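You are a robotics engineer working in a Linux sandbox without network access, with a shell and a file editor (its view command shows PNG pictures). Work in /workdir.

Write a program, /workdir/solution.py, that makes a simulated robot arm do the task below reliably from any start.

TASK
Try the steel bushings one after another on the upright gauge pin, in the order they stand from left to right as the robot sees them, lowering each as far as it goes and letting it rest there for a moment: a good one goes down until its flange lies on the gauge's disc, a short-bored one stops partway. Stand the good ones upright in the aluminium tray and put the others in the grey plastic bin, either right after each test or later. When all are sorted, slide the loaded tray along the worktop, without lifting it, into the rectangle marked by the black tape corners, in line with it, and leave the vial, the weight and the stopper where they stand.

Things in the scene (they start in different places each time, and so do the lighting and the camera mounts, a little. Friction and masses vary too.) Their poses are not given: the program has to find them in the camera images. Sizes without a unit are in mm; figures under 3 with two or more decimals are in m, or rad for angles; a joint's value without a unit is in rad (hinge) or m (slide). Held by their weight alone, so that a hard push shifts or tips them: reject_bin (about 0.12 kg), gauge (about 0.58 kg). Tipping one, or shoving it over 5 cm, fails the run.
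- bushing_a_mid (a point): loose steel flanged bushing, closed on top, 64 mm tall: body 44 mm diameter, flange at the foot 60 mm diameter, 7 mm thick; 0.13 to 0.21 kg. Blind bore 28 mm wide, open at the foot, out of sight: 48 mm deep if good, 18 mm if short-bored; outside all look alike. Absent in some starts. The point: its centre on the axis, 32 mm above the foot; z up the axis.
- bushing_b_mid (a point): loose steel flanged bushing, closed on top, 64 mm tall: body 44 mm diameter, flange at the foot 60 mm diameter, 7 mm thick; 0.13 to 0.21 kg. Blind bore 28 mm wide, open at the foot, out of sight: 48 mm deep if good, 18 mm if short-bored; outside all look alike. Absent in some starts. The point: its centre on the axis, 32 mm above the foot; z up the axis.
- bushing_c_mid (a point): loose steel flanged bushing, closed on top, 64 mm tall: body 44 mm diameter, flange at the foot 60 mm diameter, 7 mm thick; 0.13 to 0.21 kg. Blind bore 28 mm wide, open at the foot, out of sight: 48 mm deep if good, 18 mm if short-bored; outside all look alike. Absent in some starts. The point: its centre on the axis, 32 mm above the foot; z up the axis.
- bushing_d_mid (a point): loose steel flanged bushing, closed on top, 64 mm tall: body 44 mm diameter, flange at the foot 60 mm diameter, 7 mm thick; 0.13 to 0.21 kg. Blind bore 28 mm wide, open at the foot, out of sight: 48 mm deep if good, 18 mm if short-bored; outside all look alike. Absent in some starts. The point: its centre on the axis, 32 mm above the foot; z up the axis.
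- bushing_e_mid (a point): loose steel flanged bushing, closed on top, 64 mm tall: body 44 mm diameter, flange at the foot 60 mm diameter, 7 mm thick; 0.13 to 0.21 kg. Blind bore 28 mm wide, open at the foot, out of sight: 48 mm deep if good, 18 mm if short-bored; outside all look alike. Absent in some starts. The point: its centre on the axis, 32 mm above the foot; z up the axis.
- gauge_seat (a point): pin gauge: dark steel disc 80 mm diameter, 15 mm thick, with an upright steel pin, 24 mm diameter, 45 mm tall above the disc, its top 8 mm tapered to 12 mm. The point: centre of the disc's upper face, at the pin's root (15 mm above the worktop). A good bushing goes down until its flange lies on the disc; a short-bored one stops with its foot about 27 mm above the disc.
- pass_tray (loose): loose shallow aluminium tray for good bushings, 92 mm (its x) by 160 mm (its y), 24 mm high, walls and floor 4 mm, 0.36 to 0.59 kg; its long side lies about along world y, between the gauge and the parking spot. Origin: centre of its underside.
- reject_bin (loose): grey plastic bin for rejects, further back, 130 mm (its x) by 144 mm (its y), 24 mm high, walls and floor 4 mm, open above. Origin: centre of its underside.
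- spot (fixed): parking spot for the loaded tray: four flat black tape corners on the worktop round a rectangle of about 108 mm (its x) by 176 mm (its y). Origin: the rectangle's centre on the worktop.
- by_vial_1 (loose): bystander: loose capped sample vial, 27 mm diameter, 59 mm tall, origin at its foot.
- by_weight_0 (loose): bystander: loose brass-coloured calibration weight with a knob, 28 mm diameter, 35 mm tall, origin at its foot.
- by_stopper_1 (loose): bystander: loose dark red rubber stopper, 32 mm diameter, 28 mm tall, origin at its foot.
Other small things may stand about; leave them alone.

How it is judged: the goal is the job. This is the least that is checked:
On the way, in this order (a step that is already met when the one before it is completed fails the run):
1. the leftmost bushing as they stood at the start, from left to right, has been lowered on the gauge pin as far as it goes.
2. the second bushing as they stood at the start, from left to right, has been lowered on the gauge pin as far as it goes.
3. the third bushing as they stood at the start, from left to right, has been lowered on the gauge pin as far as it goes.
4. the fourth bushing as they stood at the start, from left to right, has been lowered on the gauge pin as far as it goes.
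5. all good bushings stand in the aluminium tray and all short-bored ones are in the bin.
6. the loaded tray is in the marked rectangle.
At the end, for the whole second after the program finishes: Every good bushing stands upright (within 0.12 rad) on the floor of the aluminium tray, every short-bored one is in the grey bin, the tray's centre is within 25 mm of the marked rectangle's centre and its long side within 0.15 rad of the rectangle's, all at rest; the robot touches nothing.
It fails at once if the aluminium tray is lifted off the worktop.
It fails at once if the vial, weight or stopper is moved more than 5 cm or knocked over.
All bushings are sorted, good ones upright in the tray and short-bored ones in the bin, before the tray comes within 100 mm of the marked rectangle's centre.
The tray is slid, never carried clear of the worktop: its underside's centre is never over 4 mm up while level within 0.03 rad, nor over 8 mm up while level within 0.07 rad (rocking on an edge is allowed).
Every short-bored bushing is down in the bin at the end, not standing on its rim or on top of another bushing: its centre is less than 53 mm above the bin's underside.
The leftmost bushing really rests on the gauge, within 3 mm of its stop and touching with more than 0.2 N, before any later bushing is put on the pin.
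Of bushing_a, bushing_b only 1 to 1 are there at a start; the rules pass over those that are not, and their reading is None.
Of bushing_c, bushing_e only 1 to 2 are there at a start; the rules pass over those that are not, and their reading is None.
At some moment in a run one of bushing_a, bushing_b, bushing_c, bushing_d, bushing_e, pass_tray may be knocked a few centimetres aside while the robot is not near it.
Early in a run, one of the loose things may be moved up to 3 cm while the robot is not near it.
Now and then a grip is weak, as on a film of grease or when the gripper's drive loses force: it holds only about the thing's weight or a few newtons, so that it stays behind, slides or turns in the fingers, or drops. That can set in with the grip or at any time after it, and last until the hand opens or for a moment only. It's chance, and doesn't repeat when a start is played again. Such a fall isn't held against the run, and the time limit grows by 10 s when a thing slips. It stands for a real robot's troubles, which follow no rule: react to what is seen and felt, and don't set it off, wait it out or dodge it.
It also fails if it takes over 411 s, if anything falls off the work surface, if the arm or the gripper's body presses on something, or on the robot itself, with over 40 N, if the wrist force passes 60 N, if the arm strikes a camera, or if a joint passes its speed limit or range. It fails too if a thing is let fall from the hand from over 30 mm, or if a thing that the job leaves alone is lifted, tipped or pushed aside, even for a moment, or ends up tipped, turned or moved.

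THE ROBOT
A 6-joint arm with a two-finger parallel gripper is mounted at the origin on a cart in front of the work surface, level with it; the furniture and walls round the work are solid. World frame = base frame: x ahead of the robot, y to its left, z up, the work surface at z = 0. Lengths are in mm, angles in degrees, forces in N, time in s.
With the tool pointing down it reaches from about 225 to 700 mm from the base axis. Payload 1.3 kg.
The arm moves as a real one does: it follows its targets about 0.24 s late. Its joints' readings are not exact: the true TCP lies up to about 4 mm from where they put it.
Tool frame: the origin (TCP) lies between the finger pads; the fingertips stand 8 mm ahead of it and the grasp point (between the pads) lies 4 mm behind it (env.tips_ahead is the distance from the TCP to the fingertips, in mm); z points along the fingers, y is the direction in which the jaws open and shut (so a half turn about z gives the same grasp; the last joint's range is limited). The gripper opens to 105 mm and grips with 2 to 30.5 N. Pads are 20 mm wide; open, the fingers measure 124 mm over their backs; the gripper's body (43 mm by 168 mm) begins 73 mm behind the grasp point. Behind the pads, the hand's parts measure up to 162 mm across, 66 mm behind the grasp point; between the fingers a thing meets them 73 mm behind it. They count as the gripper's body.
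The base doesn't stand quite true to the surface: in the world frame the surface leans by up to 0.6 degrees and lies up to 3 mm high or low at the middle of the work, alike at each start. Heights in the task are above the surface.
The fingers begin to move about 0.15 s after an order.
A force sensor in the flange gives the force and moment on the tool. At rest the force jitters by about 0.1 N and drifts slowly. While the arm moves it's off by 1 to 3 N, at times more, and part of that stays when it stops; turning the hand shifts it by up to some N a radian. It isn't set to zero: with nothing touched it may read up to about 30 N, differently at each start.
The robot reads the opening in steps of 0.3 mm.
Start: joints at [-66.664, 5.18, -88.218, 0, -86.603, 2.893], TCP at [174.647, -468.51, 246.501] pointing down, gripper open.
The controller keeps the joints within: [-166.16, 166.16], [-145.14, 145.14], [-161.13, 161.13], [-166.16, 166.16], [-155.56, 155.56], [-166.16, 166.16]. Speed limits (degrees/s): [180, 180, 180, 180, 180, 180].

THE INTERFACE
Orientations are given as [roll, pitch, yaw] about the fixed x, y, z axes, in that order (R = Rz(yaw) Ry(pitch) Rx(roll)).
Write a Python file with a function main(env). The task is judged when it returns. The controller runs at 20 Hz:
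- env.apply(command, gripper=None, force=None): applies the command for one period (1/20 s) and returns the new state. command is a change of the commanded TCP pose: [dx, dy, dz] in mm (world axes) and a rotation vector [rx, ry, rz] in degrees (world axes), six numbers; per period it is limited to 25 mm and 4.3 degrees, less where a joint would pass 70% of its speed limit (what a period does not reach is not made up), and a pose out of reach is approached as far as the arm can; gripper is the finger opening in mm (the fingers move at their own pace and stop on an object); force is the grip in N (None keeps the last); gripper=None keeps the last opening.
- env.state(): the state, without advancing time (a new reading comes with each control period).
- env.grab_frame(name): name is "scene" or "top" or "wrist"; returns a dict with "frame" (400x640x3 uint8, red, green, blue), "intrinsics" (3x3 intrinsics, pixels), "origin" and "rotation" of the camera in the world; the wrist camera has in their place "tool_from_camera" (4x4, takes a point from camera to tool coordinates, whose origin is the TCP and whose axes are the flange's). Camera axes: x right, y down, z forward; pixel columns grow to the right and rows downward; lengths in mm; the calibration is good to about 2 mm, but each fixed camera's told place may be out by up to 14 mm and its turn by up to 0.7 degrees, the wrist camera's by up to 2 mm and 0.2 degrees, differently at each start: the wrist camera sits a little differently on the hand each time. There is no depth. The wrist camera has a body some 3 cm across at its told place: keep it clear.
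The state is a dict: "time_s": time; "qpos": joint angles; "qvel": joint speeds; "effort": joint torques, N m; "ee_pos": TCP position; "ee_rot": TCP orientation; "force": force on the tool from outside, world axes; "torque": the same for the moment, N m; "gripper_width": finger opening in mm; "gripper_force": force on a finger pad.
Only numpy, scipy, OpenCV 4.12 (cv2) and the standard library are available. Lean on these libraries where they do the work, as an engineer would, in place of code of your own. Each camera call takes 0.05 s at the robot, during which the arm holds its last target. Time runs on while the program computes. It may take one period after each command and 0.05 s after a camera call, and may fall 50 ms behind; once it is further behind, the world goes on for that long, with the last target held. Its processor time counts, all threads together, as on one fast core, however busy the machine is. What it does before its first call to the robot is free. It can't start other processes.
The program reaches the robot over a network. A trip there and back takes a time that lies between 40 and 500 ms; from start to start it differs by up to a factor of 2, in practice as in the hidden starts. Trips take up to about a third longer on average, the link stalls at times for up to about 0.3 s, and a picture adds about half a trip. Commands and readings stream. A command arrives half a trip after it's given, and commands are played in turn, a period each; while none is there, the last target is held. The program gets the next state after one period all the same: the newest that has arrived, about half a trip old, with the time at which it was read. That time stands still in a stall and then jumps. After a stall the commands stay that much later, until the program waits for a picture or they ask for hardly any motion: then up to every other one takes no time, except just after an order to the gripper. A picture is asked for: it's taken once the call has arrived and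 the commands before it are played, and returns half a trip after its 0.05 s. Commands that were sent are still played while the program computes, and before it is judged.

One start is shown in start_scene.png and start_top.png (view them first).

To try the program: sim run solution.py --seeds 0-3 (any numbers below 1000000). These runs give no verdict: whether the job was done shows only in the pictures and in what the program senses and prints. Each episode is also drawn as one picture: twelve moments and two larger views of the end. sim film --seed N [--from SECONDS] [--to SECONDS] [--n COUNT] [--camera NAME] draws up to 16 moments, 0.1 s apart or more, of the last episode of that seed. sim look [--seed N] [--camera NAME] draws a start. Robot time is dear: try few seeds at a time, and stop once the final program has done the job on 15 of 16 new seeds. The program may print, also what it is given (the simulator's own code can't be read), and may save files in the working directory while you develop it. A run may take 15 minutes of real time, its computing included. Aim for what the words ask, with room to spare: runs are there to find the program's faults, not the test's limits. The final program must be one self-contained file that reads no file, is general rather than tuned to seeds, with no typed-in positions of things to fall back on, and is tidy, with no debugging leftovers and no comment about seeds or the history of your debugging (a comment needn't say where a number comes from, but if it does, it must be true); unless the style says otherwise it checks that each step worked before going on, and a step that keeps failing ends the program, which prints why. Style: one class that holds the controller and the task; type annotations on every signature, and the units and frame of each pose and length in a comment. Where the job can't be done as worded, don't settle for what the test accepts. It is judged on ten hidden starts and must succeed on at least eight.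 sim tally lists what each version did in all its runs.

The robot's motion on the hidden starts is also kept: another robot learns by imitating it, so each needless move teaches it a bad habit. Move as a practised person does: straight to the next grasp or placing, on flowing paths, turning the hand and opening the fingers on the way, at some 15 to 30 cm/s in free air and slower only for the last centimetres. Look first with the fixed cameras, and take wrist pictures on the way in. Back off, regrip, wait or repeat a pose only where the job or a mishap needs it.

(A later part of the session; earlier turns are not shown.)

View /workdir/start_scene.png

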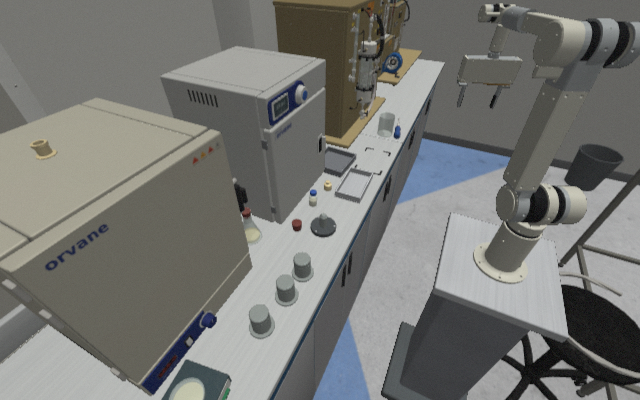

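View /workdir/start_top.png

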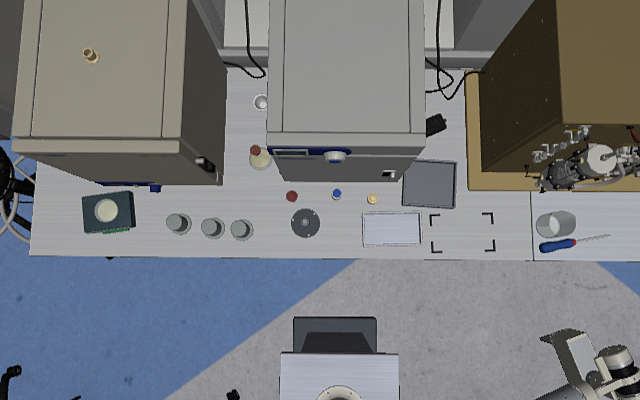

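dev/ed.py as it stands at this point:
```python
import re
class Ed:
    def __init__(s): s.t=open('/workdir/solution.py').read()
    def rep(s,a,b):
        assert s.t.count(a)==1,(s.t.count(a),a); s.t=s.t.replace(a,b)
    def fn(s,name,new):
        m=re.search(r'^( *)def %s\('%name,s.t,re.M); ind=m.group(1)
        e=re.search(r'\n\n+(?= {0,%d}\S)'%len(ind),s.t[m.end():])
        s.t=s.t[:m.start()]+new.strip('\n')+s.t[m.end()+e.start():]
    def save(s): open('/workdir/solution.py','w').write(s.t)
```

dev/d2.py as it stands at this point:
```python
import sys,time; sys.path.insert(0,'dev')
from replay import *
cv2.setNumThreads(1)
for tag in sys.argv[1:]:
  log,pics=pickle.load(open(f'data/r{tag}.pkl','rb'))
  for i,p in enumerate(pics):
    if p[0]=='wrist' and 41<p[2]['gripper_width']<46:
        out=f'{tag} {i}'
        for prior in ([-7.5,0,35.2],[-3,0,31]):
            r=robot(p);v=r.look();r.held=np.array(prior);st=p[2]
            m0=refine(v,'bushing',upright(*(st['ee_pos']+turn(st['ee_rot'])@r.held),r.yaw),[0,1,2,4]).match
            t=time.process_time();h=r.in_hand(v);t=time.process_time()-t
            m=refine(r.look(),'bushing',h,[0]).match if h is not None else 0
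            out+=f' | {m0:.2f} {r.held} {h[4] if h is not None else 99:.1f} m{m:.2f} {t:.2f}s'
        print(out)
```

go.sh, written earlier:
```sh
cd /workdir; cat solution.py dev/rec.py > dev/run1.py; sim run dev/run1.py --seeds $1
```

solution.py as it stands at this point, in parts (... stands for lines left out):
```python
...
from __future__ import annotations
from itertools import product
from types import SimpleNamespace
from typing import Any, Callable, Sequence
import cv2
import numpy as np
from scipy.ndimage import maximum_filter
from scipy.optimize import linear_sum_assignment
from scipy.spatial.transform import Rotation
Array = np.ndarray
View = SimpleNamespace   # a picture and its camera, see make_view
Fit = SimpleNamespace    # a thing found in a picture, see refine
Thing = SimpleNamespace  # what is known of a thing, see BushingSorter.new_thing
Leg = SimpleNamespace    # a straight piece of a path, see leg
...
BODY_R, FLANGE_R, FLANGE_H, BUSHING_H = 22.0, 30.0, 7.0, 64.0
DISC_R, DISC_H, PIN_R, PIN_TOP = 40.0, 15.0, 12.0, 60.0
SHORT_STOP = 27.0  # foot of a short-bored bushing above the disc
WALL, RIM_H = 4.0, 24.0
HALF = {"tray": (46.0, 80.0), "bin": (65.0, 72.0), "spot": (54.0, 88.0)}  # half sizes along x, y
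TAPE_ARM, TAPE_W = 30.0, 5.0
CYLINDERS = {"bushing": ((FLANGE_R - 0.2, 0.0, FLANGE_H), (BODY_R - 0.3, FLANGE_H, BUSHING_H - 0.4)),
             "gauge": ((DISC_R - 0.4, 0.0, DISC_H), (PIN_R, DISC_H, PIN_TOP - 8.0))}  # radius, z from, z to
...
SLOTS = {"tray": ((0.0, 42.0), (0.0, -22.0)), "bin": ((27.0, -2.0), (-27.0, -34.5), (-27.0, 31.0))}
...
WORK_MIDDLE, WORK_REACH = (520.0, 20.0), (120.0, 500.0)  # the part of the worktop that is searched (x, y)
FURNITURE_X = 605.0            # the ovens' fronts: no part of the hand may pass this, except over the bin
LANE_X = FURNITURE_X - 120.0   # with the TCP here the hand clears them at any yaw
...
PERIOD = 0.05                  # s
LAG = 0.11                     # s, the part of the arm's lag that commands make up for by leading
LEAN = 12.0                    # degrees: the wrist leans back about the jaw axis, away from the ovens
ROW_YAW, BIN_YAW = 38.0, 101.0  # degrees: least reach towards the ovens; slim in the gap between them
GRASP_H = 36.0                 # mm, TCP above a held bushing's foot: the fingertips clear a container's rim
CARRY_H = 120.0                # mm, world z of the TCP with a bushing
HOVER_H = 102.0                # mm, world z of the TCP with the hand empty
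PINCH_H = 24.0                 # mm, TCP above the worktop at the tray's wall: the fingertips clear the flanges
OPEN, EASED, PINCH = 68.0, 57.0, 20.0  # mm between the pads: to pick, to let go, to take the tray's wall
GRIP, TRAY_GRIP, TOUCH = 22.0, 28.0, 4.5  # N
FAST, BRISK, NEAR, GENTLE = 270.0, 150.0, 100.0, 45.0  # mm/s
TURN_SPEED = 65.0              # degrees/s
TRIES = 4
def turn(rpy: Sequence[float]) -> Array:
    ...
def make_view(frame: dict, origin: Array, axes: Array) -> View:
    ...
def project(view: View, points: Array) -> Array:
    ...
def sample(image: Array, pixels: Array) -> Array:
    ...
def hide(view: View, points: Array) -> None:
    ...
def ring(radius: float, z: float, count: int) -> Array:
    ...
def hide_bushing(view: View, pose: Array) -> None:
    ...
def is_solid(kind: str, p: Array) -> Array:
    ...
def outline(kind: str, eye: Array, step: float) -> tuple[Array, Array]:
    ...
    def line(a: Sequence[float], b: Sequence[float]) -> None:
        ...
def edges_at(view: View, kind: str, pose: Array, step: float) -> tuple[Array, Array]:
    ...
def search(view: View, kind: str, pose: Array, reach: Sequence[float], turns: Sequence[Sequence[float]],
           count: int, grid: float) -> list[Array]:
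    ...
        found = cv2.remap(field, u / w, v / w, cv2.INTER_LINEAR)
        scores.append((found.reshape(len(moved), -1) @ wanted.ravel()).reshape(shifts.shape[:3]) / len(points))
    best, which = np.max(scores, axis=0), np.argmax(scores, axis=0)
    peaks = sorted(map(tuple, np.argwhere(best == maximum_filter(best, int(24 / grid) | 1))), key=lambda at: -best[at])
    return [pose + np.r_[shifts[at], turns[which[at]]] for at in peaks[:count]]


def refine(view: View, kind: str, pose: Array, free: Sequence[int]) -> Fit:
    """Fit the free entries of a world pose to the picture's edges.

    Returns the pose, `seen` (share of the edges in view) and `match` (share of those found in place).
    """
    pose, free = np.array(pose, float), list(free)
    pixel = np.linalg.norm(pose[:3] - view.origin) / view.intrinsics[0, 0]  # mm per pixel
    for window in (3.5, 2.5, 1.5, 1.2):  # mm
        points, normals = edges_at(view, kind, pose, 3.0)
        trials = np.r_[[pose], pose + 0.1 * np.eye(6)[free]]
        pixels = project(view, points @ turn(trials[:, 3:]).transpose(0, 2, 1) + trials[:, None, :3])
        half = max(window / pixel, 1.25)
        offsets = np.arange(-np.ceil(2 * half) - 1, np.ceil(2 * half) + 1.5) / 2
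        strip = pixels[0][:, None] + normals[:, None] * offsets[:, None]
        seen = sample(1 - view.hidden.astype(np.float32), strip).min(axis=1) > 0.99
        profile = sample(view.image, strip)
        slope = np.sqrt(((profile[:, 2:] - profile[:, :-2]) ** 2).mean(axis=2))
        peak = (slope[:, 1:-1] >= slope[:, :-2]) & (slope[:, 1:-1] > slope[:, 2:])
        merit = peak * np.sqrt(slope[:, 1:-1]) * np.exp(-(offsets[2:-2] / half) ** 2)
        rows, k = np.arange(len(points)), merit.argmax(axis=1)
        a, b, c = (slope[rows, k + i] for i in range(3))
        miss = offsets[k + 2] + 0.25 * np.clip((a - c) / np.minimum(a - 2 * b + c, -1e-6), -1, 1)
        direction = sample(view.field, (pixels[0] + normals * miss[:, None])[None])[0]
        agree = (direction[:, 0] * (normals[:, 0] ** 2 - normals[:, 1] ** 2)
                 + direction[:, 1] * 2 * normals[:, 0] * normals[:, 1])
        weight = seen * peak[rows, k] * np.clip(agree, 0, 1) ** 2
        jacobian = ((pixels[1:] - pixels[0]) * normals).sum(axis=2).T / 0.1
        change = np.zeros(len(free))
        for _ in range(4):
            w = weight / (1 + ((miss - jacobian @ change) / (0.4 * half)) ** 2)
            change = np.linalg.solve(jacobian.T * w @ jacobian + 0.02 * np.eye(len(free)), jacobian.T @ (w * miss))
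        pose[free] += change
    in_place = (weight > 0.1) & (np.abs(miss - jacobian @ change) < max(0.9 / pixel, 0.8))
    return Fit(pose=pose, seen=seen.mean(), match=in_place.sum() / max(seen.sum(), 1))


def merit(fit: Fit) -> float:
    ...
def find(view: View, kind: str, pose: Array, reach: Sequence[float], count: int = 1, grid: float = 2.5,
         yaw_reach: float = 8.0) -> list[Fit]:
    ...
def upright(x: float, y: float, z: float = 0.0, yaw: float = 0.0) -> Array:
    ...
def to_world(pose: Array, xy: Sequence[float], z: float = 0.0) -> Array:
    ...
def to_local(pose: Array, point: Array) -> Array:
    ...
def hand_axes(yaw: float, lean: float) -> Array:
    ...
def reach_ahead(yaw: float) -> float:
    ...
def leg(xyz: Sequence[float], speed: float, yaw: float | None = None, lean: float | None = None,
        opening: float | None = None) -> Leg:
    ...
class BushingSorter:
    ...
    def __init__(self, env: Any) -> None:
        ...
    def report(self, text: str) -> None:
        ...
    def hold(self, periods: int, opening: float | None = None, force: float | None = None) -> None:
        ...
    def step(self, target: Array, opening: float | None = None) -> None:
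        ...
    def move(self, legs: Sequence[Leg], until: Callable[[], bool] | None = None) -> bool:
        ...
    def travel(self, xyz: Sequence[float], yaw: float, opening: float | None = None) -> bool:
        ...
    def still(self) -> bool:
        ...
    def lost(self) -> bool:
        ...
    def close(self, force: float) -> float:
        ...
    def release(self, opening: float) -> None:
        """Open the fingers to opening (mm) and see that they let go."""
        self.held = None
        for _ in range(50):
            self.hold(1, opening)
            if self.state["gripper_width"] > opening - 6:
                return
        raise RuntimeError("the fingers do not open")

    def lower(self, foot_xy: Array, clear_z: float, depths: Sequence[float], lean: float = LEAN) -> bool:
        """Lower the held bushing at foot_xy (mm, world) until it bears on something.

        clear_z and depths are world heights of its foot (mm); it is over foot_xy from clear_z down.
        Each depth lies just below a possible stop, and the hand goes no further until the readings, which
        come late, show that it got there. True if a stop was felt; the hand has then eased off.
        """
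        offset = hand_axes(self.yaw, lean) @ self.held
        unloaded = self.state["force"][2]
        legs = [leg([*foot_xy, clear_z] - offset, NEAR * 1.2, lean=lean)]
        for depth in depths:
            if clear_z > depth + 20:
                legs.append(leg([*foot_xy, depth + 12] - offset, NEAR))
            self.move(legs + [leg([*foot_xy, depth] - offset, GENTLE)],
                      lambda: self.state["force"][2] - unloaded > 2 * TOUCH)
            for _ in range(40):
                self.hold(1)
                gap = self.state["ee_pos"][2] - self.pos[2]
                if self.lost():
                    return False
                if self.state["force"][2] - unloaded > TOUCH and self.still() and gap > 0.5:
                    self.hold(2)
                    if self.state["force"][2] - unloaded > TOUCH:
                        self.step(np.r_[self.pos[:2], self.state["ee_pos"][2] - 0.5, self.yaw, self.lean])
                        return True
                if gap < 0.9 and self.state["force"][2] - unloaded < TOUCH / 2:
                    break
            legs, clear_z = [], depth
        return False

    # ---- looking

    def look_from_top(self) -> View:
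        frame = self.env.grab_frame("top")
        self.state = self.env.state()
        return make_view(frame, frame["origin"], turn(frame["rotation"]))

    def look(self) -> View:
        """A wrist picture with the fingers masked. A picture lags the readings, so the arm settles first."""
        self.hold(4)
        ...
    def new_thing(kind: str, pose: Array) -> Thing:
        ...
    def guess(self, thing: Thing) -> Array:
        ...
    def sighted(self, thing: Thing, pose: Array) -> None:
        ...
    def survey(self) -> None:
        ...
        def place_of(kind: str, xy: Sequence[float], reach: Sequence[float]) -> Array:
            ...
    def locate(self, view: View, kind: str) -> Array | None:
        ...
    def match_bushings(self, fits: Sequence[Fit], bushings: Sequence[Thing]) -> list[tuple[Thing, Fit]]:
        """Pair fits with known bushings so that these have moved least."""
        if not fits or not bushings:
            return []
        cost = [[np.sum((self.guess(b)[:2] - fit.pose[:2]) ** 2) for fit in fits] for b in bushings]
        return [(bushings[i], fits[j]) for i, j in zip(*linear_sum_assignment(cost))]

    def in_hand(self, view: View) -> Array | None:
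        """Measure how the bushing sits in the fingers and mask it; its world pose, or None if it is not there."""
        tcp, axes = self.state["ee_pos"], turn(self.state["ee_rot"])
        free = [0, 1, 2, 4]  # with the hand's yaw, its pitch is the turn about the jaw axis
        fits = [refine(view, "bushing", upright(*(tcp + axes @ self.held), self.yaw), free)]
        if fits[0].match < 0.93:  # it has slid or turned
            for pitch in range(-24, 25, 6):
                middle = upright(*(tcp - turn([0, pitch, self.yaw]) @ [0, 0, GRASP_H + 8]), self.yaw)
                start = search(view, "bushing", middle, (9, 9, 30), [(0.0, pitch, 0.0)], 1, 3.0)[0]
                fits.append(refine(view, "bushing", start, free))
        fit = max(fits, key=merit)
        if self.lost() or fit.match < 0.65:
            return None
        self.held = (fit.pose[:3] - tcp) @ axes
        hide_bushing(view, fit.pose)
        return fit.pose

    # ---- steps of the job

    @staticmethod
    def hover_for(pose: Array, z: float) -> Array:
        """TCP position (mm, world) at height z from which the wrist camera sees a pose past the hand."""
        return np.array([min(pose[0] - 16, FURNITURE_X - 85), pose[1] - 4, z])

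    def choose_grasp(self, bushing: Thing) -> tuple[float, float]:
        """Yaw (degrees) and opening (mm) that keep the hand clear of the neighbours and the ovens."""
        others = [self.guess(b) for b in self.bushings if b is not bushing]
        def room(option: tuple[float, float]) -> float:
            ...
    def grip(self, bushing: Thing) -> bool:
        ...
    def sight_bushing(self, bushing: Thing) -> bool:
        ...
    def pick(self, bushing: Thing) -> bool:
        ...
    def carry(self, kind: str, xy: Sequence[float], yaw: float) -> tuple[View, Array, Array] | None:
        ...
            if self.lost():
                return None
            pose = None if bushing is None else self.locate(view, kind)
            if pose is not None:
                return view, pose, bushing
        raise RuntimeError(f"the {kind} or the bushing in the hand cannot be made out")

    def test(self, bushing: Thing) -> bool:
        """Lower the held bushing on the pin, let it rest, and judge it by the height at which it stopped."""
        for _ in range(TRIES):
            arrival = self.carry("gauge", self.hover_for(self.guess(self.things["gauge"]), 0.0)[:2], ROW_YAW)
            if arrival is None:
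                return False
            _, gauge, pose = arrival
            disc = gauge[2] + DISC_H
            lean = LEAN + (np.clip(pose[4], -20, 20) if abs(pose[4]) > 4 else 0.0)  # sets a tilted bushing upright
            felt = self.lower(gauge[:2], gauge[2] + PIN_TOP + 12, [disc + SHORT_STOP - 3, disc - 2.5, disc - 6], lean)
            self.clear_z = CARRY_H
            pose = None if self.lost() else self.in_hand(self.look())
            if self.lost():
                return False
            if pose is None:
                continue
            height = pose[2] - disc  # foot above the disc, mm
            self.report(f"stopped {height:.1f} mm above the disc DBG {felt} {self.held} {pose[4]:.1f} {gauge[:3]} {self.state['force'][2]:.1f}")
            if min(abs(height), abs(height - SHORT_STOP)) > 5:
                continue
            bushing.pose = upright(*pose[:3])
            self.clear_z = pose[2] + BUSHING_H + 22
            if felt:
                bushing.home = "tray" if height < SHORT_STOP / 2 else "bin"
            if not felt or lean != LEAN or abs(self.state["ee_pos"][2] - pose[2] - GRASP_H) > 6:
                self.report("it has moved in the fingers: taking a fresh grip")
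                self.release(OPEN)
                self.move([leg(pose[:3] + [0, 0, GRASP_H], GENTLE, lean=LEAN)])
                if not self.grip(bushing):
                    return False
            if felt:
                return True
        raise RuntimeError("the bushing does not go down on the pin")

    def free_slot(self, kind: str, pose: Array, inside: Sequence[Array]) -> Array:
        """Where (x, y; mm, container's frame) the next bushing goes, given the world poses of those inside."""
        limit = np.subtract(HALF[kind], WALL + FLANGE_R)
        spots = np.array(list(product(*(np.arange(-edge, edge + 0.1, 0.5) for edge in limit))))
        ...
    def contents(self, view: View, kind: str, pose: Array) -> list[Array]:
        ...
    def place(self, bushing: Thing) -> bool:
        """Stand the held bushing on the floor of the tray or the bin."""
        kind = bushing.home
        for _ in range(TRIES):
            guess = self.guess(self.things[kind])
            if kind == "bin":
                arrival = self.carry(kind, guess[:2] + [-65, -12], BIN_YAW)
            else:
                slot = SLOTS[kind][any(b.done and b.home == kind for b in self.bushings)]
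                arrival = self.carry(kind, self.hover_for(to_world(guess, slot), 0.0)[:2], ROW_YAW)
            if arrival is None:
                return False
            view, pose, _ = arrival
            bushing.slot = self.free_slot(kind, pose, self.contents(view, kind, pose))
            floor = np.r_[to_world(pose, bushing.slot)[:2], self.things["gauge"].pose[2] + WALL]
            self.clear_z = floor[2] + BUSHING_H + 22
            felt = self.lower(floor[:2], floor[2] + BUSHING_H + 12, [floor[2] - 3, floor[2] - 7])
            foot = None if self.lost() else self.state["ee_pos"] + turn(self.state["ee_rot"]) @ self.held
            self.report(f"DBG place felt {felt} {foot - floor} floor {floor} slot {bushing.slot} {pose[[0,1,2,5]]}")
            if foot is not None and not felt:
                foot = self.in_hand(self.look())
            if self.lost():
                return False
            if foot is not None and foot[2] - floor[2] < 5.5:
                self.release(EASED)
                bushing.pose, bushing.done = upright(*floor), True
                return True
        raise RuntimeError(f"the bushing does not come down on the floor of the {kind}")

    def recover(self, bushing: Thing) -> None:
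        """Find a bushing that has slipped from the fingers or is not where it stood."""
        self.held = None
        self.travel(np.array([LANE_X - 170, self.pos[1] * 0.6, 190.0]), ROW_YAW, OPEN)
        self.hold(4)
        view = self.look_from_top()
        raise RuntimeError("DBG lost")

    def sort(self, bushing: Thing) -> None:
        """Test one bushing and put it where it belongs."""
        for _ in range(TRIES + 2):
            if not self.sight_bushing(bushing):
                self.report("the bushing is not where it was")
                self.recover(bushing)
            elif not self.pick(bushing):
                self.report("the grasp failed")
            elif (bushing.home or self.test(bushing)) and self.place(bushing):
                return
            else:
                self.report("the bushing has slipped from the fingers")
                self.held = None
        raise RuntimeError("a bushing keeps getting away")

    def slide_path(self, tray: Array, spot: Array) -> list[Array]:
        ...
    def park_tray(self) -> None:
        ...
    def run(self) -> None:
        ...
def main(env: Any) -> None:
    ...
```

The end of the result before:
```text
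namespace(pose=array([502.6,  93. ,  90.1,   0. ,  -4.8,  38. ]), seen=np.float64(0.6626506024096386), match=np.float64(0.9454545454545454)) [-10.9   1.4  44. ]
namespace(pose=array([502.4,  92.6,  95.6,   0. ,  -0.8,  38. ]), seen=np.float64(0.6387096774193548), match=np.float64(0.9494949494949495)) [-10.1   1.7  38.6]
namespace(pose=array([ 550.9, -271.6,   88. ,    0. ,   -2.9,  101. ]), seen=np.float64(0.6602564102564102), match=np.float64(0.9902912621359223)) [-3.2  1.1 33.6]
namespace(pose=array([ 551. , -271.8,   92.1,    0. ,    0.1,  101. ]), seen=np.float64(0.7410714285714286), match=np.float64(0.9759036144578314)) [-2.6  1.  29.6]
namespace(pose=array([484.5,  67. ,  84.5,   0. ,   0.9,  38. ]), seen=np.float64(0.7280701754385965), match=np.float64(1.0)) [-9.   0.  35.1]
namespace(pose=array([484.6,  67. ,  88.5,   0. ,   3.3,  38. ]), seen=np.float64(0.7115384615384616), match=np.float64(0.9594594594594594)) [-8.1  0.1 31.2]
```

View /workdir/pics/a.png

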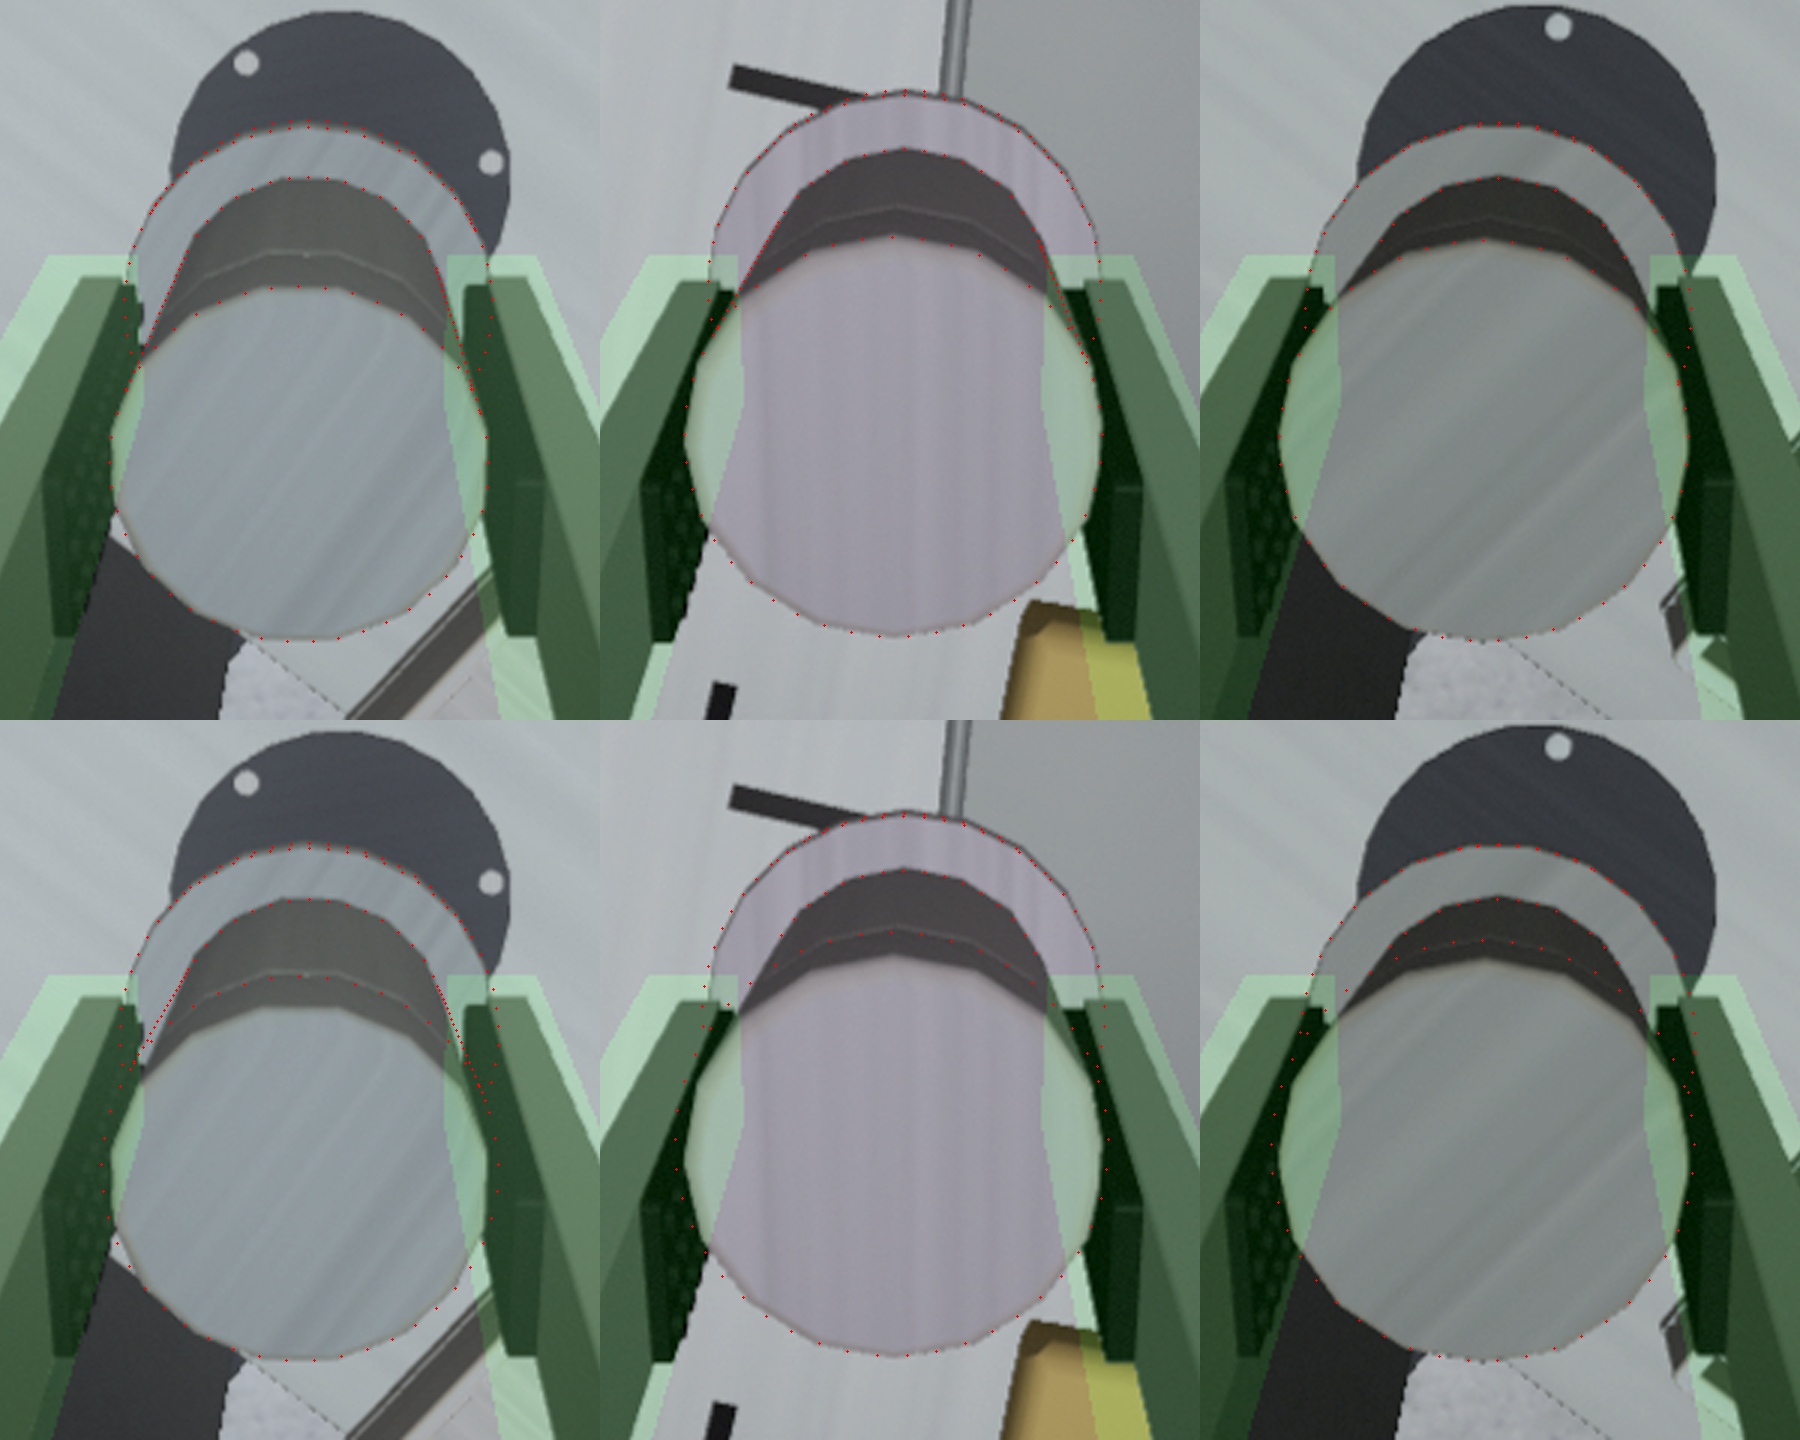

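```bash
cd /workdir; cat > dev/p3.py <<'E'
from ed import Ed
e=Ed()
e.rep('''free: Sequence[int]) -> Fit:
    """Fit the free entries of a world pose to the picture's edges.

''','''free: Sequence[int], masked_to: float = np.inf) -> Fit:
    """Fit the free entries of a world pose to the picture's edges.

    Edges above masked_to (mm, thing's frame) stand in front of whatever is masked in the picture.
''')
e.rep('''        seen = sample(1 - view.hidden.astype(np.float32), strip).min(axis=1) > 0.99
        profile = sample(view.image, strip)
''','''        profile = sample(view.image, strip)
        in_picture = ((strip > 0) & (strip < np.array(view.hidden.shape[::-1]) - 1)).all(axis=(1, 2))
        seen = in_picture & (~sample(view.hidden, strip).any(axis=1) | (points[:, 2] > masked_to))
''')
e.rep('''        merit = peak * np.sqrt''','''        pull = peak * np.sqrt''')
e.rep("merit.argmax(axis=1)","pull.argmax(axis=1)")
e.fn('in_hand','''
    def in_hand(self, view: View) -> Array | None:
        """Measure how the bushing sits in the fingers and mask it; its world pose, or None if it is not there."""
        tcp, axes = self.state["ee_pos"], turn(self.state["ee_rot"])

        def fit_from(start: Array) -> Fit:  # with the hand's yaw, its pitch is the turn about the jaw axis
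            return refine(view, "bushing", start, [0, 1, 2, 4], BUSHING_H - 2)

        fits = [fit_from(upright(*(tcp + axes @ self.held), self.yaw))]
        if fits[0].match < 0.95:  # it may have slid or turned
            fits.append(fit_from(fits[0].pose + [0, 0, -3, 0, 0, 0]))
        if max(fit.match for fit in fits) < 0.93:
            for pitch in range(-24, 25, 6):
                middle = upright(*(tcp - turn([0, pitch, self.yaw]) @ [0, 0, GRASP_H + 8]), self.yaw)
                fits.append(fit_from(search(view, "bushing", middle, (9, 9, 30), [(0, pitch, 0)], 1, 3.0)[0]))
        fit = max(fits, key=merit)
        if self.lost() or fit.match < 0.65:
            return None
        self.held = (fit.pose[:3] - tcp) @ axes
        hide_bushing(view, fit.pose)
        return fit.pose
''')
e.fn('lower','''
    def lower(self, foot_xy: Array, clear_z: float, depths: Sequence[float], lean: float = LEAN) -> bool:
        """Lower the held bushing at foot_xy (mm, world) until it bears on something.

        clear_z and depths are world heights of its foot (mm); it is over foot_xy from clear_z down.
        Each depth lies just below a possible stop, and the hand goes no further until the readings, which
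        come late, show that it got there unhindered. True if a stop held the hand up; the hand has then eased
        off so that the bushing rests. False if none did, as when the bushing slides in a weak grip.
        """
        offset = hand_axes(self.yaw, lean) @ self.held
        unloaded = self.state["force"][2]

        def load() -> float:
            return self.state["force"][2] - unloaded

        legs = [leg([*foot_xy, clear_z] - offset, NEAR * 1.2, lean=lean)]
        for depth in depths:
            if clear_z > depth + 20:
                legs.append(leg([*foot_xy, depth + 12] - offset, NEAR))
            self.move(legs + [leg([*foot_xy, depth] - offset, GENTLE)], lambda: load() > 2 * TOUCH)
            pressed = 0
            for _ in range(40):
                self.hold(1)
                gap = self.state["ee_pos"][2] - self.pos[2]
                pressed = pressed + 1 if load() > TOUCH and self.still() and gap > 0.7 else 0
                if pressed == 2:
                    self.step(np.r_[self.pos[:2], self.state["ee_pos"][2] - 0.5, self.yaw, self.lean])
                    return True
                if gap <= 0.7 or self.lost():
                    break
            if load() > TOUCH / 2 or self.lost():
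                break
            legs, clear_z = [], depth
        return False
''')
e.fn('test','''
    def test(self, bushing: Thing) -> bool:
        """Lower the held bushing on the pin, let it rest, and judge it by the height at which it stopped."""
        for _ in range(TRIES):
            arrival = self.carry("gauge", self.hover_for(self.guess(self.things["gauge"]), 0.0)[:2], ROW_YAW)
            if arrival is None:
                return False
            _, gauge, pose = arrival
            disc, hang = gauge[2] + DISC_H, self.state["ee_pos"][2] - pose[2]  # hang: TCP above the foot, mm
            lean = LEAN + (np.clip(pose[4], -20, 20) if abs(pose[4]) > 4 else 0.0)  # sets a tilted bushing upright
            firm = self.lower(gauge[:2], gauge[2] + PIN_TOP + 12, [disc + SHORT_STOP - 3, disc - 2.5, disc - 6], lean)
            self.clear_z = CARRY_H
            pose = None if self.lost() else self.in_hand(self.look())  # it rests while the picture is taken
            if self.lost():
                return False
            if pose is None:
                continue
            height, new_hang = pose[2] - disc, self.state["ee_pos"][2] - pose[2]
            self.report(f"stopped {height:.1f} mm above the disc DBG {firm} {self.held} {pose[4]:.1f} {gauge[:3]} {hang:.1f} {new_hang:.1f}")
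            pushed_up = hang - new_hang > 1.5
            if min(abs(height), abs(height - SHORT_STOP)) > 4.5 or not (firm or pushed_up):
                continue
            bushing.pose = upright(*pose[:3])
            bushing.home = "tray" if height < SHORT_STOP / 2 else "bin"
            self.clear_z = pose[2] + BUSHING_H + 22
            if pushed_up or lean != LEAN or abs(new_hang - GRASP_H) > 5:
                self.report("it has moved in the fingers: taking a fresh grip")
                self.release(OPEN)
                self.move([leg(pose[:3] + [0, 0, GRASP_H], GENTLE, lean=LEAN)])
                return self.grip(bushing)
            return True
        raise RuntimeError("the bushing does not go down on the pin")
''')
e.rep("[floor[2] - 3, floor[2] - 7]","[floor[2] - 2, floor[2] - 6]")
e.rep("foot[2] - floor[2] < 5.5","foot[2] - floor[2] < 4.5")
e.rep('''            self.report(f"DBG place felt {felt} {foot - floor}''','''            self.report(f"DBG place felt {felt} {None if foot is None else foot - floor}''')
e.fn('recover','''
    def recover(self, bushing: Thing) -> None:
        """Draw the arm back and find, with the top camera, a bushing that is not where it was."""
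        self.travel([LANE_X - 170, self.pos[1] * 0.6, 190.0], ROW_YAW, OPEN)
        self.hold(4)
        view = self.look_from_top()
        error = np.r_[np.median(self.top_errors, axis=0) if self.top_errors else np.zeros(2), np.zeros(4)]
        fits = find(view, "bushing", upright(*WORK_MIDDLE), WORK_REACH, 8, 4.0)
        for height in (DISC_H, DISC_H + SHORT_STOP):
            on_pin = self.guess(self.things["gauge"]) - error + [0, 0, height, 0, 0, 0]
            fits += find(view, "bushing", on_pin, (8, 8))
        others = [self.guess(b) for b in self.bushings if b is not bushing]
        for fit in fits:
            fit.pose = fit.pose + error
        spare = [fit for fit in fits if all(np.linalg.norm(fit.pose[:2] - other[:2]) > 35 for other in others)]
        if not spare:
            raise RuntimeError("a bushing is nowhere to be seen standing")
        bushing.pose, bushing.rough = max(spare, key=merit).pose, False
''')
e.rep('''                self.held = None
        raise''','''                self.held = None
                if np.linalg.norm(self.state["ee_pos"][:2] - bushing.pose[:2]) > 40:  # dropped on the way
                    self.recover(bushing)
        raise''')
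e.save()
E
PYTHONPATH=dev python3 dev/p3.py; python3 dev/d2.py 4429 4283 2457 | head -22;  bash dev/go.sh 10-17
```

```text
4429 2 | 0.98 [-8.3  1.3 35.5] 0.4 m0.99 0.02s | 0.99 [-8.4  1.4 35.7] 0.3 m0.99 0.02s
4429 4 | 0.23 [-8.2  1.3 20.1] 0.5 m1.00 0.32s | 0.18 [-8.2  1.3 20.1] 0.5 m1.00 0.29s
4429 6 | 0.24 [-9.5  1.4 56.4] 0.5 m1.00 0.27s | 1.00 [-9.5  1.4 56.4] 0.5 m1.00 0.31s
4429 8 | 0.49 [-15.    1.4  66. ] 0.6 m0.99 0.32s | 0.56 [-15.    1.4  66. ] 0.6 m0.99 0.31s
4429 10 | 0.38 [-21.5   1.4  35.5] 17.7 m0.95 0.31s | 0.40 [-21.5   1.4  35.5] 17.7 m0.95 0.31s
4429 12 | 0.94 [-10.9   1.4  44. ] -4.8 m0.96 0.25s | 0.84 [-10.9   1.4  44. ] -4.8 m0.96 0.17s
4283 2 | 0.99 [-8.9  1.2 35.3] 0.9 m0.99 0.01s | 0.96 [-8.9  1.2 35.3] 0.9 m0.99 0.02s
4283 3 | 1.00 [-9.   1.1 35.2] 0.7 m1.00 0.01s | 0.96 [-9.   1.1 35.1] 0.8 m1.00 0.02s
4283 4 | 1.00 [-8.8  1.1 35.4] 0.8 m0.99 0.01s | 0.96 [-8.9  1.1 35.4] 0.9 m1.00 0.02s
4283 6 | 1.00 [-6.9  1.2 34.6] 0.3 m1.00 0.01s | 1.00 [-6.9  1.2 34.6] 0.3 m1.00 0.02s
4283 7 | 0.98 [-5.6  1.2 30.8] 0.3 m0.98 0.02s | 0.98 [-5.6  1.3 30.8] 0.2 m0.98 0.02s
4283 8 | 0.99 [-3.1  1.1 33.4] -2.8 m0.99 0.02s | 0.98 [-2.7  1.  30.4] -0.3 m0.99 0.03s
4283 10 | 1.00 [-7.6  1.2 34.5] 0.5 m1.00 0.02s | 1.00 [-7.6  1.2 34.4] 0.5 m1.00 0.02s
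4283 11 | 0.99 [-6.4  1.2 30.4] 0.9 m1.00 0.02s | 0.99 [-6.4  1.2 30.4] 0.9 m1.00 0.02s
4283 12 | 1.00 [-5.8  1.3 30.3] 0.5 m1.00 0.02s | 1.00 [-5.8  1.3 30.3] 0.5 m1.00 0.02s
4283 14 | 0.99 [-8.   1.3 35.1] 0.9 m1.00 0.02s | 0.99 [-8.   1.3 35.1] 0.9 m1.00 0.02s
4283 15 | 0.99 [-8.2  1.1 34.9] 0.8 m0.99 0.02s | 0.99 [-8.2  1.1 34.9] 0.8 m0.99 0.03s
4283 16 | 1.00 [-8.2  1.1 35.2] 1.0 m0.99 0.01s | 0.99 [-7.8  1.2 35.1] 0.8 m0.98 0.01s
2457 2 | 1.00 [-8.9  0.  35. ] 1.0 m1.00 0.01s | 0.96 [-8.9  0.  34.9] 1.0 m1.00 0.03s
2457 3 | 1.00 [-9.1 -0.  34.9] 1.0 m1.00 0.01s | 0.99 [-9.1 -0.  34.9] 1.0 m1.00 0.03s
2457 4 | 0.98 [-8.4  0.1 34.9] 0.6 m0.98 0.01s | 0.94 [-8.4  0.1 34.9] 0.6 m0.98 0.03s
2457 6 | 1.00 [-8.5  0.1 35.1] 1.0 m1.00 0.02s | 1.00 [-8.5  0.1 34.9] 1.2 m1.00 0.01s
seed 10: ran (71.5 s, 0.49 s of it while the program computed)
  peaks (forces smoothed over 0.04 s; joint_speed as a share of its limit): {'wrist_N': 7.05, 'joint_speed': 0.43}
  printed:
    REC 3105
      15.4 s  stopped -0.2 mm above the disc DBG True [-9.  -0.8 35.1] 0.9 [482.4  94.5  -4.6] 36.2 36.2
      20.3 s  DBG place felt True [ 1.3 -0.1  0.6] floor [473.1 -72.4  -0.6] slot [ 0. 42.] [ 474.3 -114.4   -1.9    1.7]
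      21.0 s  bushing 1 of 3 is in the tray
      33.2 s  stopped 26.7 mm above the disc DBG True [-8.5 -0.7 34.7] 0.9 [479.2  94.3  -4.5] 35.7 35.7
      40.0 s  DBG place felt True [ 0.7 -0.4 -0.2] floor [ 635.1 -268.6   -0.5] slot [27. -2.] [ 608.1 -267.    -0.9    0.9]
      40.6 s  bushing 2 of 3 is in the bin
      54.2 s  stopped -0.3 mm above the disc DBG True [-8.3 -0.7 34. ] 0.9 [474.9  94.   -4.5] 34.9 34.9
      59.4 s  DBG place felt True [ 1.5 -0.3  0.6] floor [ 475.8 -136.7   -0.5] slot [  0. -22.] [ 475.1 -114.7   -1.6    1.7]
      60.1 s  bushing 3 of 3 is in the tray
      69.8 s  tray parked 4.5 mm and 0.3 degrees off
seed 11: ran (68.5 s, 0.61 s of it while the program computed)
  peaks (forces smoothed over 0.04 s; joint_speed as a share of its limit): {'wrist_N': 8.5, 'joint_speed': 0.54}
  printed:
    REC 6797
      14.9 s  stopped 0.5 mm above the disc DBG True [-8.7  1.1 34.7] 0.6 [493.2  78.6  -4.8] 35.9 35.7
      19.6 s  DBG place felt True [ 1.7 -0.1  1.1] floor [477.3 -63.6  -0.8] slot [ 0. 42.] [ 474.7 -105.5   -0.9   -3.4]
      20.3 s  bushing 1 of 3 is in the tray
      32.2 s  stopped 0.1 mm above the disc DBG True [-7.9  1.1 34. ] 0.7 [490.5  78.   -4.4] 35.1 34.9
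      37.2 s  DBG place felt True [ 1.3 -0.2  0.8] floor [ 473.9 -127.5   -0.4] slot [  0. -22.] [ 475.2 -105.6   -2.    -3.5]
      37.8 s  bushing 2 of 3 is in the tray
      49.0 s  stopped 28.9 mm above the disc DBG True [-10.    1.   34.3] 0.4 [486.2  77.   -5.9] 35.8 35.6
      55.1 s  DBG place felt True [ 1.3 -0.7  2.1] floor [ 642.  -266.3   -1.9] slot [27. -2.] [ 614.9 -266.    -0.4    3.6]
      55.7 s  bushing 3 of 3 is in the bin
      66.9 s  tray parked 2.6 mm and 0.1 degrees off
seed 12: ran (91.63 s, 0.62 s of it while the program computed)
  peaks (forces smoothed over 0.04 s; joint_speed as a share of its limit): {'wrist_N': 8.96, 'joint_speed': 0.5}
  printed:
    REC 4016
      13.4 s  stopped 27.2 mm above the disc DBG True [-8.9  0.4 34.4] 0.9 [509.2  91.8  -2.1] 35.6 35.5
      19.7 s  DBG place felt True [ 0.8 -0.4  0.3] floor [ 644.9 -257.3    1.9] slot [27. -2.] [ 618.  -254.1    1.9   -2.7]
      20.3 s  bushing 1 of 4 is in the bin
      25.0 s  the bushing is not where it was
      37.9 s  stopped 28.8 mm above the disc DBG True [-9.6  0.4 37.2] 0.5 [503.8  90.5  -3.7] 38.4 38.4
      43.6 s  DBG place felt True [ 1.2 -0.8  2.6] floor [ 588.9 -287.8    0.3] slot [-27.  -34.5] [ 617.5 -254.7    1.2   -2.8]
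      44.2 s  bushing 2 of 4 is in the bin
      57.2 s  stopped -0.0 mm above the disc DBG True [-7.8  0.4 33.3] 0.8 [501.7  90.9  -1.9] 34.3 34.2
      61.9 s  DBG place felt True [ 1.3 -0.1  0.5] floor [485.2 -57.7   2.1] slot [ 0. 42.] [483.2 -99.7   2.4  -2.6]
      62.5 s  bushing 3 of 4 is in the tray
      72.6 s  stopped 27.3 mm above the disc DBG True [-8.6  0.4 35.2] 0.9 [498.1  90.8  -2.1] 36.3 36.2
      78.7 s  DBG place felt True [ 0.8 -0.4  0.6] floor [ 592.2 -222.4    1.9] slot [-27.  31.] [ 617.7 -254.7    1.3   -2.8]
      79.3 s  bushing 4 of 4 is in the bin
      90.0 s  tray parked 1.3 mm and 0.3 degrees off
seed 13: ran (73.59 s, 0.59 s of it while the program computed)
  peaks (forces smoothed over 0.04 s; joint_speed as a share of its limit): {'wrist_N': 7.55, 'joint_speed': 0.43}
  printed:
    REC 2555
      13.9 s  stopped 26.4 mm above the disc DBG True [-8.7  1.6 35.1] 0.7 [512.2  80.8  -2.1] 36.0 36.1
      20.4 s  DBG place felt True [ 0.6 -0.3 -0.4] floor [ 638.6 -259.5    1.9] slot [27. -2.] [ 611.5 -257.6    1.7    0.4]
      21.0 s  bushing 1 of 3 is in the bin
      28.9 s  the bushing has slipped from the fingers
      39.2 s  stopped -0.1 mm above the disc DBG True [-8.7  1.5 36. ] 0.7 [507.7  80.4  -2.6] 36.8 37.0
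      44.0 s  DBG place felt True [ 1.5 -0.1  0.9] floor [475.2 -74.5   1.4] slot [ 0. 42.] [ 472.6 -116.4    1.2   -3.6]
      44.7 s  bushing 2 of 3 is in the tray
      54.5 s  stopped 26.9 mm above the disc DBG True [-8.6  1.6 34.4] 0.6 [504.6  80.1  -2.6] 36.3 35.4
      60.0 s  DBG place felt True [ 0.4 -0.3  0.6] floor [ 587.2 -286.9    1.4] slot [-27.  -34.5] [ 612.4 -251.1    0.9    2.8]
      60.6 s  bushing 3 of 3 is in the bin
      71.9 s  tray parked 1.7 mm and 0.0 degrees off
seed 14: ran (73.85 s, 0.6 s of it while the program computed)
  peaks (forces smoothed over 0.04 s; joint_speed as a share of its limit): {'wrist_N': 6.52, 'joint_speed': 0.44}
  printed:
    REC 5644
      16.1 s  stopped -0.5 mm above the disc DBG True [-8.9  1.  34.8] 0.6 [493.3  77.3  -3.3] 35.8 35.9
      21.2 s  DBG place felt True [ 1.2 -0.1  0.4] floor [476.9 -59.8   0.7] slot [ 0. 42.] [ 473.7 -101.7    0.    -4.4]
      22.0 s  bushing 1 of 3 is in the tray
      34.3 s  stopped 26.4 mm above the disc DBG True [-9.2  1.  35.8] 0.7 [489.6  77.1  -3.2] 36.9 37.0
      40.9 s  DBG place felt True [ 0.7 -0.3 -0.2] floor [ 647.2 -254.2    0.8] slot [27. -2.] [ 620.1 -253.4    0.3    2.4]
      41.6 s  bushing 2 of 3 is in the bin
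      55.8 s  stopped -1.2 mm above the disc DBG True [-8.1  1.  33.8] 0.7 [485.9  77.3  -2.5] 34.6 34.7
      60.9 s  DBG place felt True [ 1.1 -0.1  0. ] floor [ 456.8 -110.2    1.5] slot [  0.  -22.5] [458.9 -87.8  -0.8  -5.3]
      61.7 s  bushing 3 of 3 is in the tray
      72.2 s  tray parked 0.5 mm and 0.2 degrees off
seed 15: ran (69.25 s, 0.7 s of it while the program computed)
  peaks (forces smoothed over 0.04 s; joint_speed as a share of its limit): {'wrist_N': 7.78, 'joint_speed': 0.55}
  printed:
    REC 1727
      15.0 s  stopped 0.0 mm above the disc DBG True [-8.3 -1.2 33.5] 1.0 [488.8  95.1  -2.2] 34.7 34.5
      19.6 s  DBG place felt True [ 1.4 -0.1  0.7] floor [474.4 -72.6   1.8] slot [ 0. 42.] [ 476.4 -114.6    1.6    2.7]
      20.2 s  bushing 1 of 3 is in the tray
      31.4 s  stopped 26.3 mm above the disc DBG True [-8.5 -1.2 35.5] 0.9 [485.5  94.6  -1.4] 36.7 36.5
      38.1 s  DBG place felt True [ 0.5 -0.3 -0.5] floor [ 635.7 -258.7    2.6] slot [27. -2.] [ 608.8 -255.5    2.    -2.4]
      38.7 s  bushing 2 of 3 is in the bin
      52.3 s  stopped 0.3 mm above the disc DBG True [-7.5 -1.2 34. ] 0.9 [480.1  94.1  -2.2] 34.9 34.8
      57.5 s  DBG place felt True [ 1.5 -0.3  1. ] floor [ 477.8 -137.     1.8] slot [  0. -22.] [ 476.8 -115.1    0.8    2.7]
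      58.1 s  bushing 3 of 3 is in the tray
      67.6 s  tray parked 4.5 mm and 0.3 degrees off
seed 16: ran (86.25 s, 0.55 s of it while the program computed)
  peaks (forces smoothed over 0.04 s; joint_speed as a share of its limit): {'wrist_N': 8.0, 'joint_speed': 0.46}
  printed:
    REC 5142
      14.1 s  stopped 25.4 mm above the disc DBG True [-7.2  0.3 35.4] -0.4 [493.   77.5  -1. ] 37.7 36.1
      14.1 s  it has moved in the fingers: taking a fresh grip
      22.5 s  DBG place felt True [ 1.  -0.5 -1.7] floor [ 635.3 -254.4    3. ] slot [27. -2.] [ 608.2 -253.7    1.4    2.7]
      23.0 s  bushing 1 of 4 is in the bin
      34.9 s  stopped 26.2 mm above the disc DBG True [-8.1  0.2 34.9] 0.8 [493.7  77.5  -1.9] 35.8 35.8
      40.4 s  DBG place felt True [ 0.5 -0.4 -0.3] floor [ 583.1 -290.4    2.1] slot [-27.  -34.5] [ 608.4 -254.6    1.5    2.7]
      41.0 s  bushing 2 of 4 is in the bin
      53.5 s  stopped -0.9 mm above the disc DBG True [-8.5  0.2 35.1] 0.8 [489.4  77.2  -1.8] 36.1 36.1
      58.0 s  DBG place felt True [ 1.2 -0.2 -0.1] floor [484.  -84.4   2.2] slot [ 0. 42.] [ 484.5 -126.4    1.4    0.7]
      58.6 s  bushing 3 of 4 is in the tray
      68.2 s  stopped 26.3 mm above the disc DBG True [-8.5  0.2 35.2] 0.9 [486.1  77.   -2. ] 36.2 36.2
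      74.2 s  DBG place felt True [ 0.7 -0.4 -0.4] floor [ 579.9 -224.9    2. ] slot [-27.  31.] [ 608.4 -254.6    1.3    2.8]
      74.7 s  bushing 4 of 4 is in the bin
      84.7 s  tray parked 2.0 mm and 0.5 degrees off
seed 17: ran (91.51 s, 0.78 s of it while the program computed)
  peaks (forces smoothed over 0.04 s; joint_speed as a share of its limit): {'wrist_N': 8.26, 'joint_speed': 0.45}
  printed:
    REC 11178
      16.0 s  stopped 0.4 mm above the disc DBG True [-9.   0.2 34.8] 0.9 [495.3  80.1  -2.3] 35.9 35.9
      20.9 s  DBG place felt True [ 1.9 -0.3  1.3] floor [476.6 -94.6   1.7] slot [ 0. 42.] [ 478.9 -136.5    1.2    3.2]
      21.7 s  bushing 1 of 4 is in the tray
      33.5 s  stopped 27.2 mm above the disc DBG True [-8.4  0.2 34.7] 0.8 [492.4  80.3  -2.1] 35.8 35.7
      39.9 s  DBG place felt True [ 0.9 -0.4  0.1] floor [ 638.1 -249.     1.9] slot [27. -2.] [ 611.2 -245.8    1.    -2.6]
      40.7 s  bushing 2 of 4 is in the bin
      54.7 s  stopped 0.3 mm above the disc DBG True [-7.7  0.2 33.5] 0.8 [488.1  80.1  -2.2] 34.4 34.4
      59.9 s  DBG place felt True [ 1.5 -0.4  1. ] floor [ 480.7 -158.4    1.8] slot [  0. -22.] [ 479.5 -136.4    0.8    3.1]
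      60.6 s  bushing 3 of 4 is in the tray
      71.7 s  stopped 26.7 mm above the disc DBG True [-7.7  0.2 33.7] 0.9 [486.6  79.4  -1.6] 34.7 34.6
      78.1 s  DBG place felt True [ 0.8 -0.5 -0. ] floor [ 583.2 -279.     2.4] slot [-27.  -34.5] [ 611.8 -245.7    2.4   -2.6]
      78.8 s  bushing 4 of 4 is in the bin
      89.9 s  tray parked 0.8 mm and 0.1 degrees off
seed 10 drawn, picture: /workdir/pics/film_30_10.png
seed 11 drawn, picture: /workdir/pics/film_30_11.png
seed 12 drawn, picture: /workdir/pics/film_30_12.png
seed 13 drawn, picture: /workdir/pics/film_30_13.png
seed 14 drawn, picture: /workdir/pics/film_30_14.png
seed 15 drawn, picture: /workdir/pics/film_30_15.png
seed 16 drawn, picture: /workdir/pics/film_30_16.png
seed 17 drawn, picture: /workdir/pics/film_30_17.png
8 run
```

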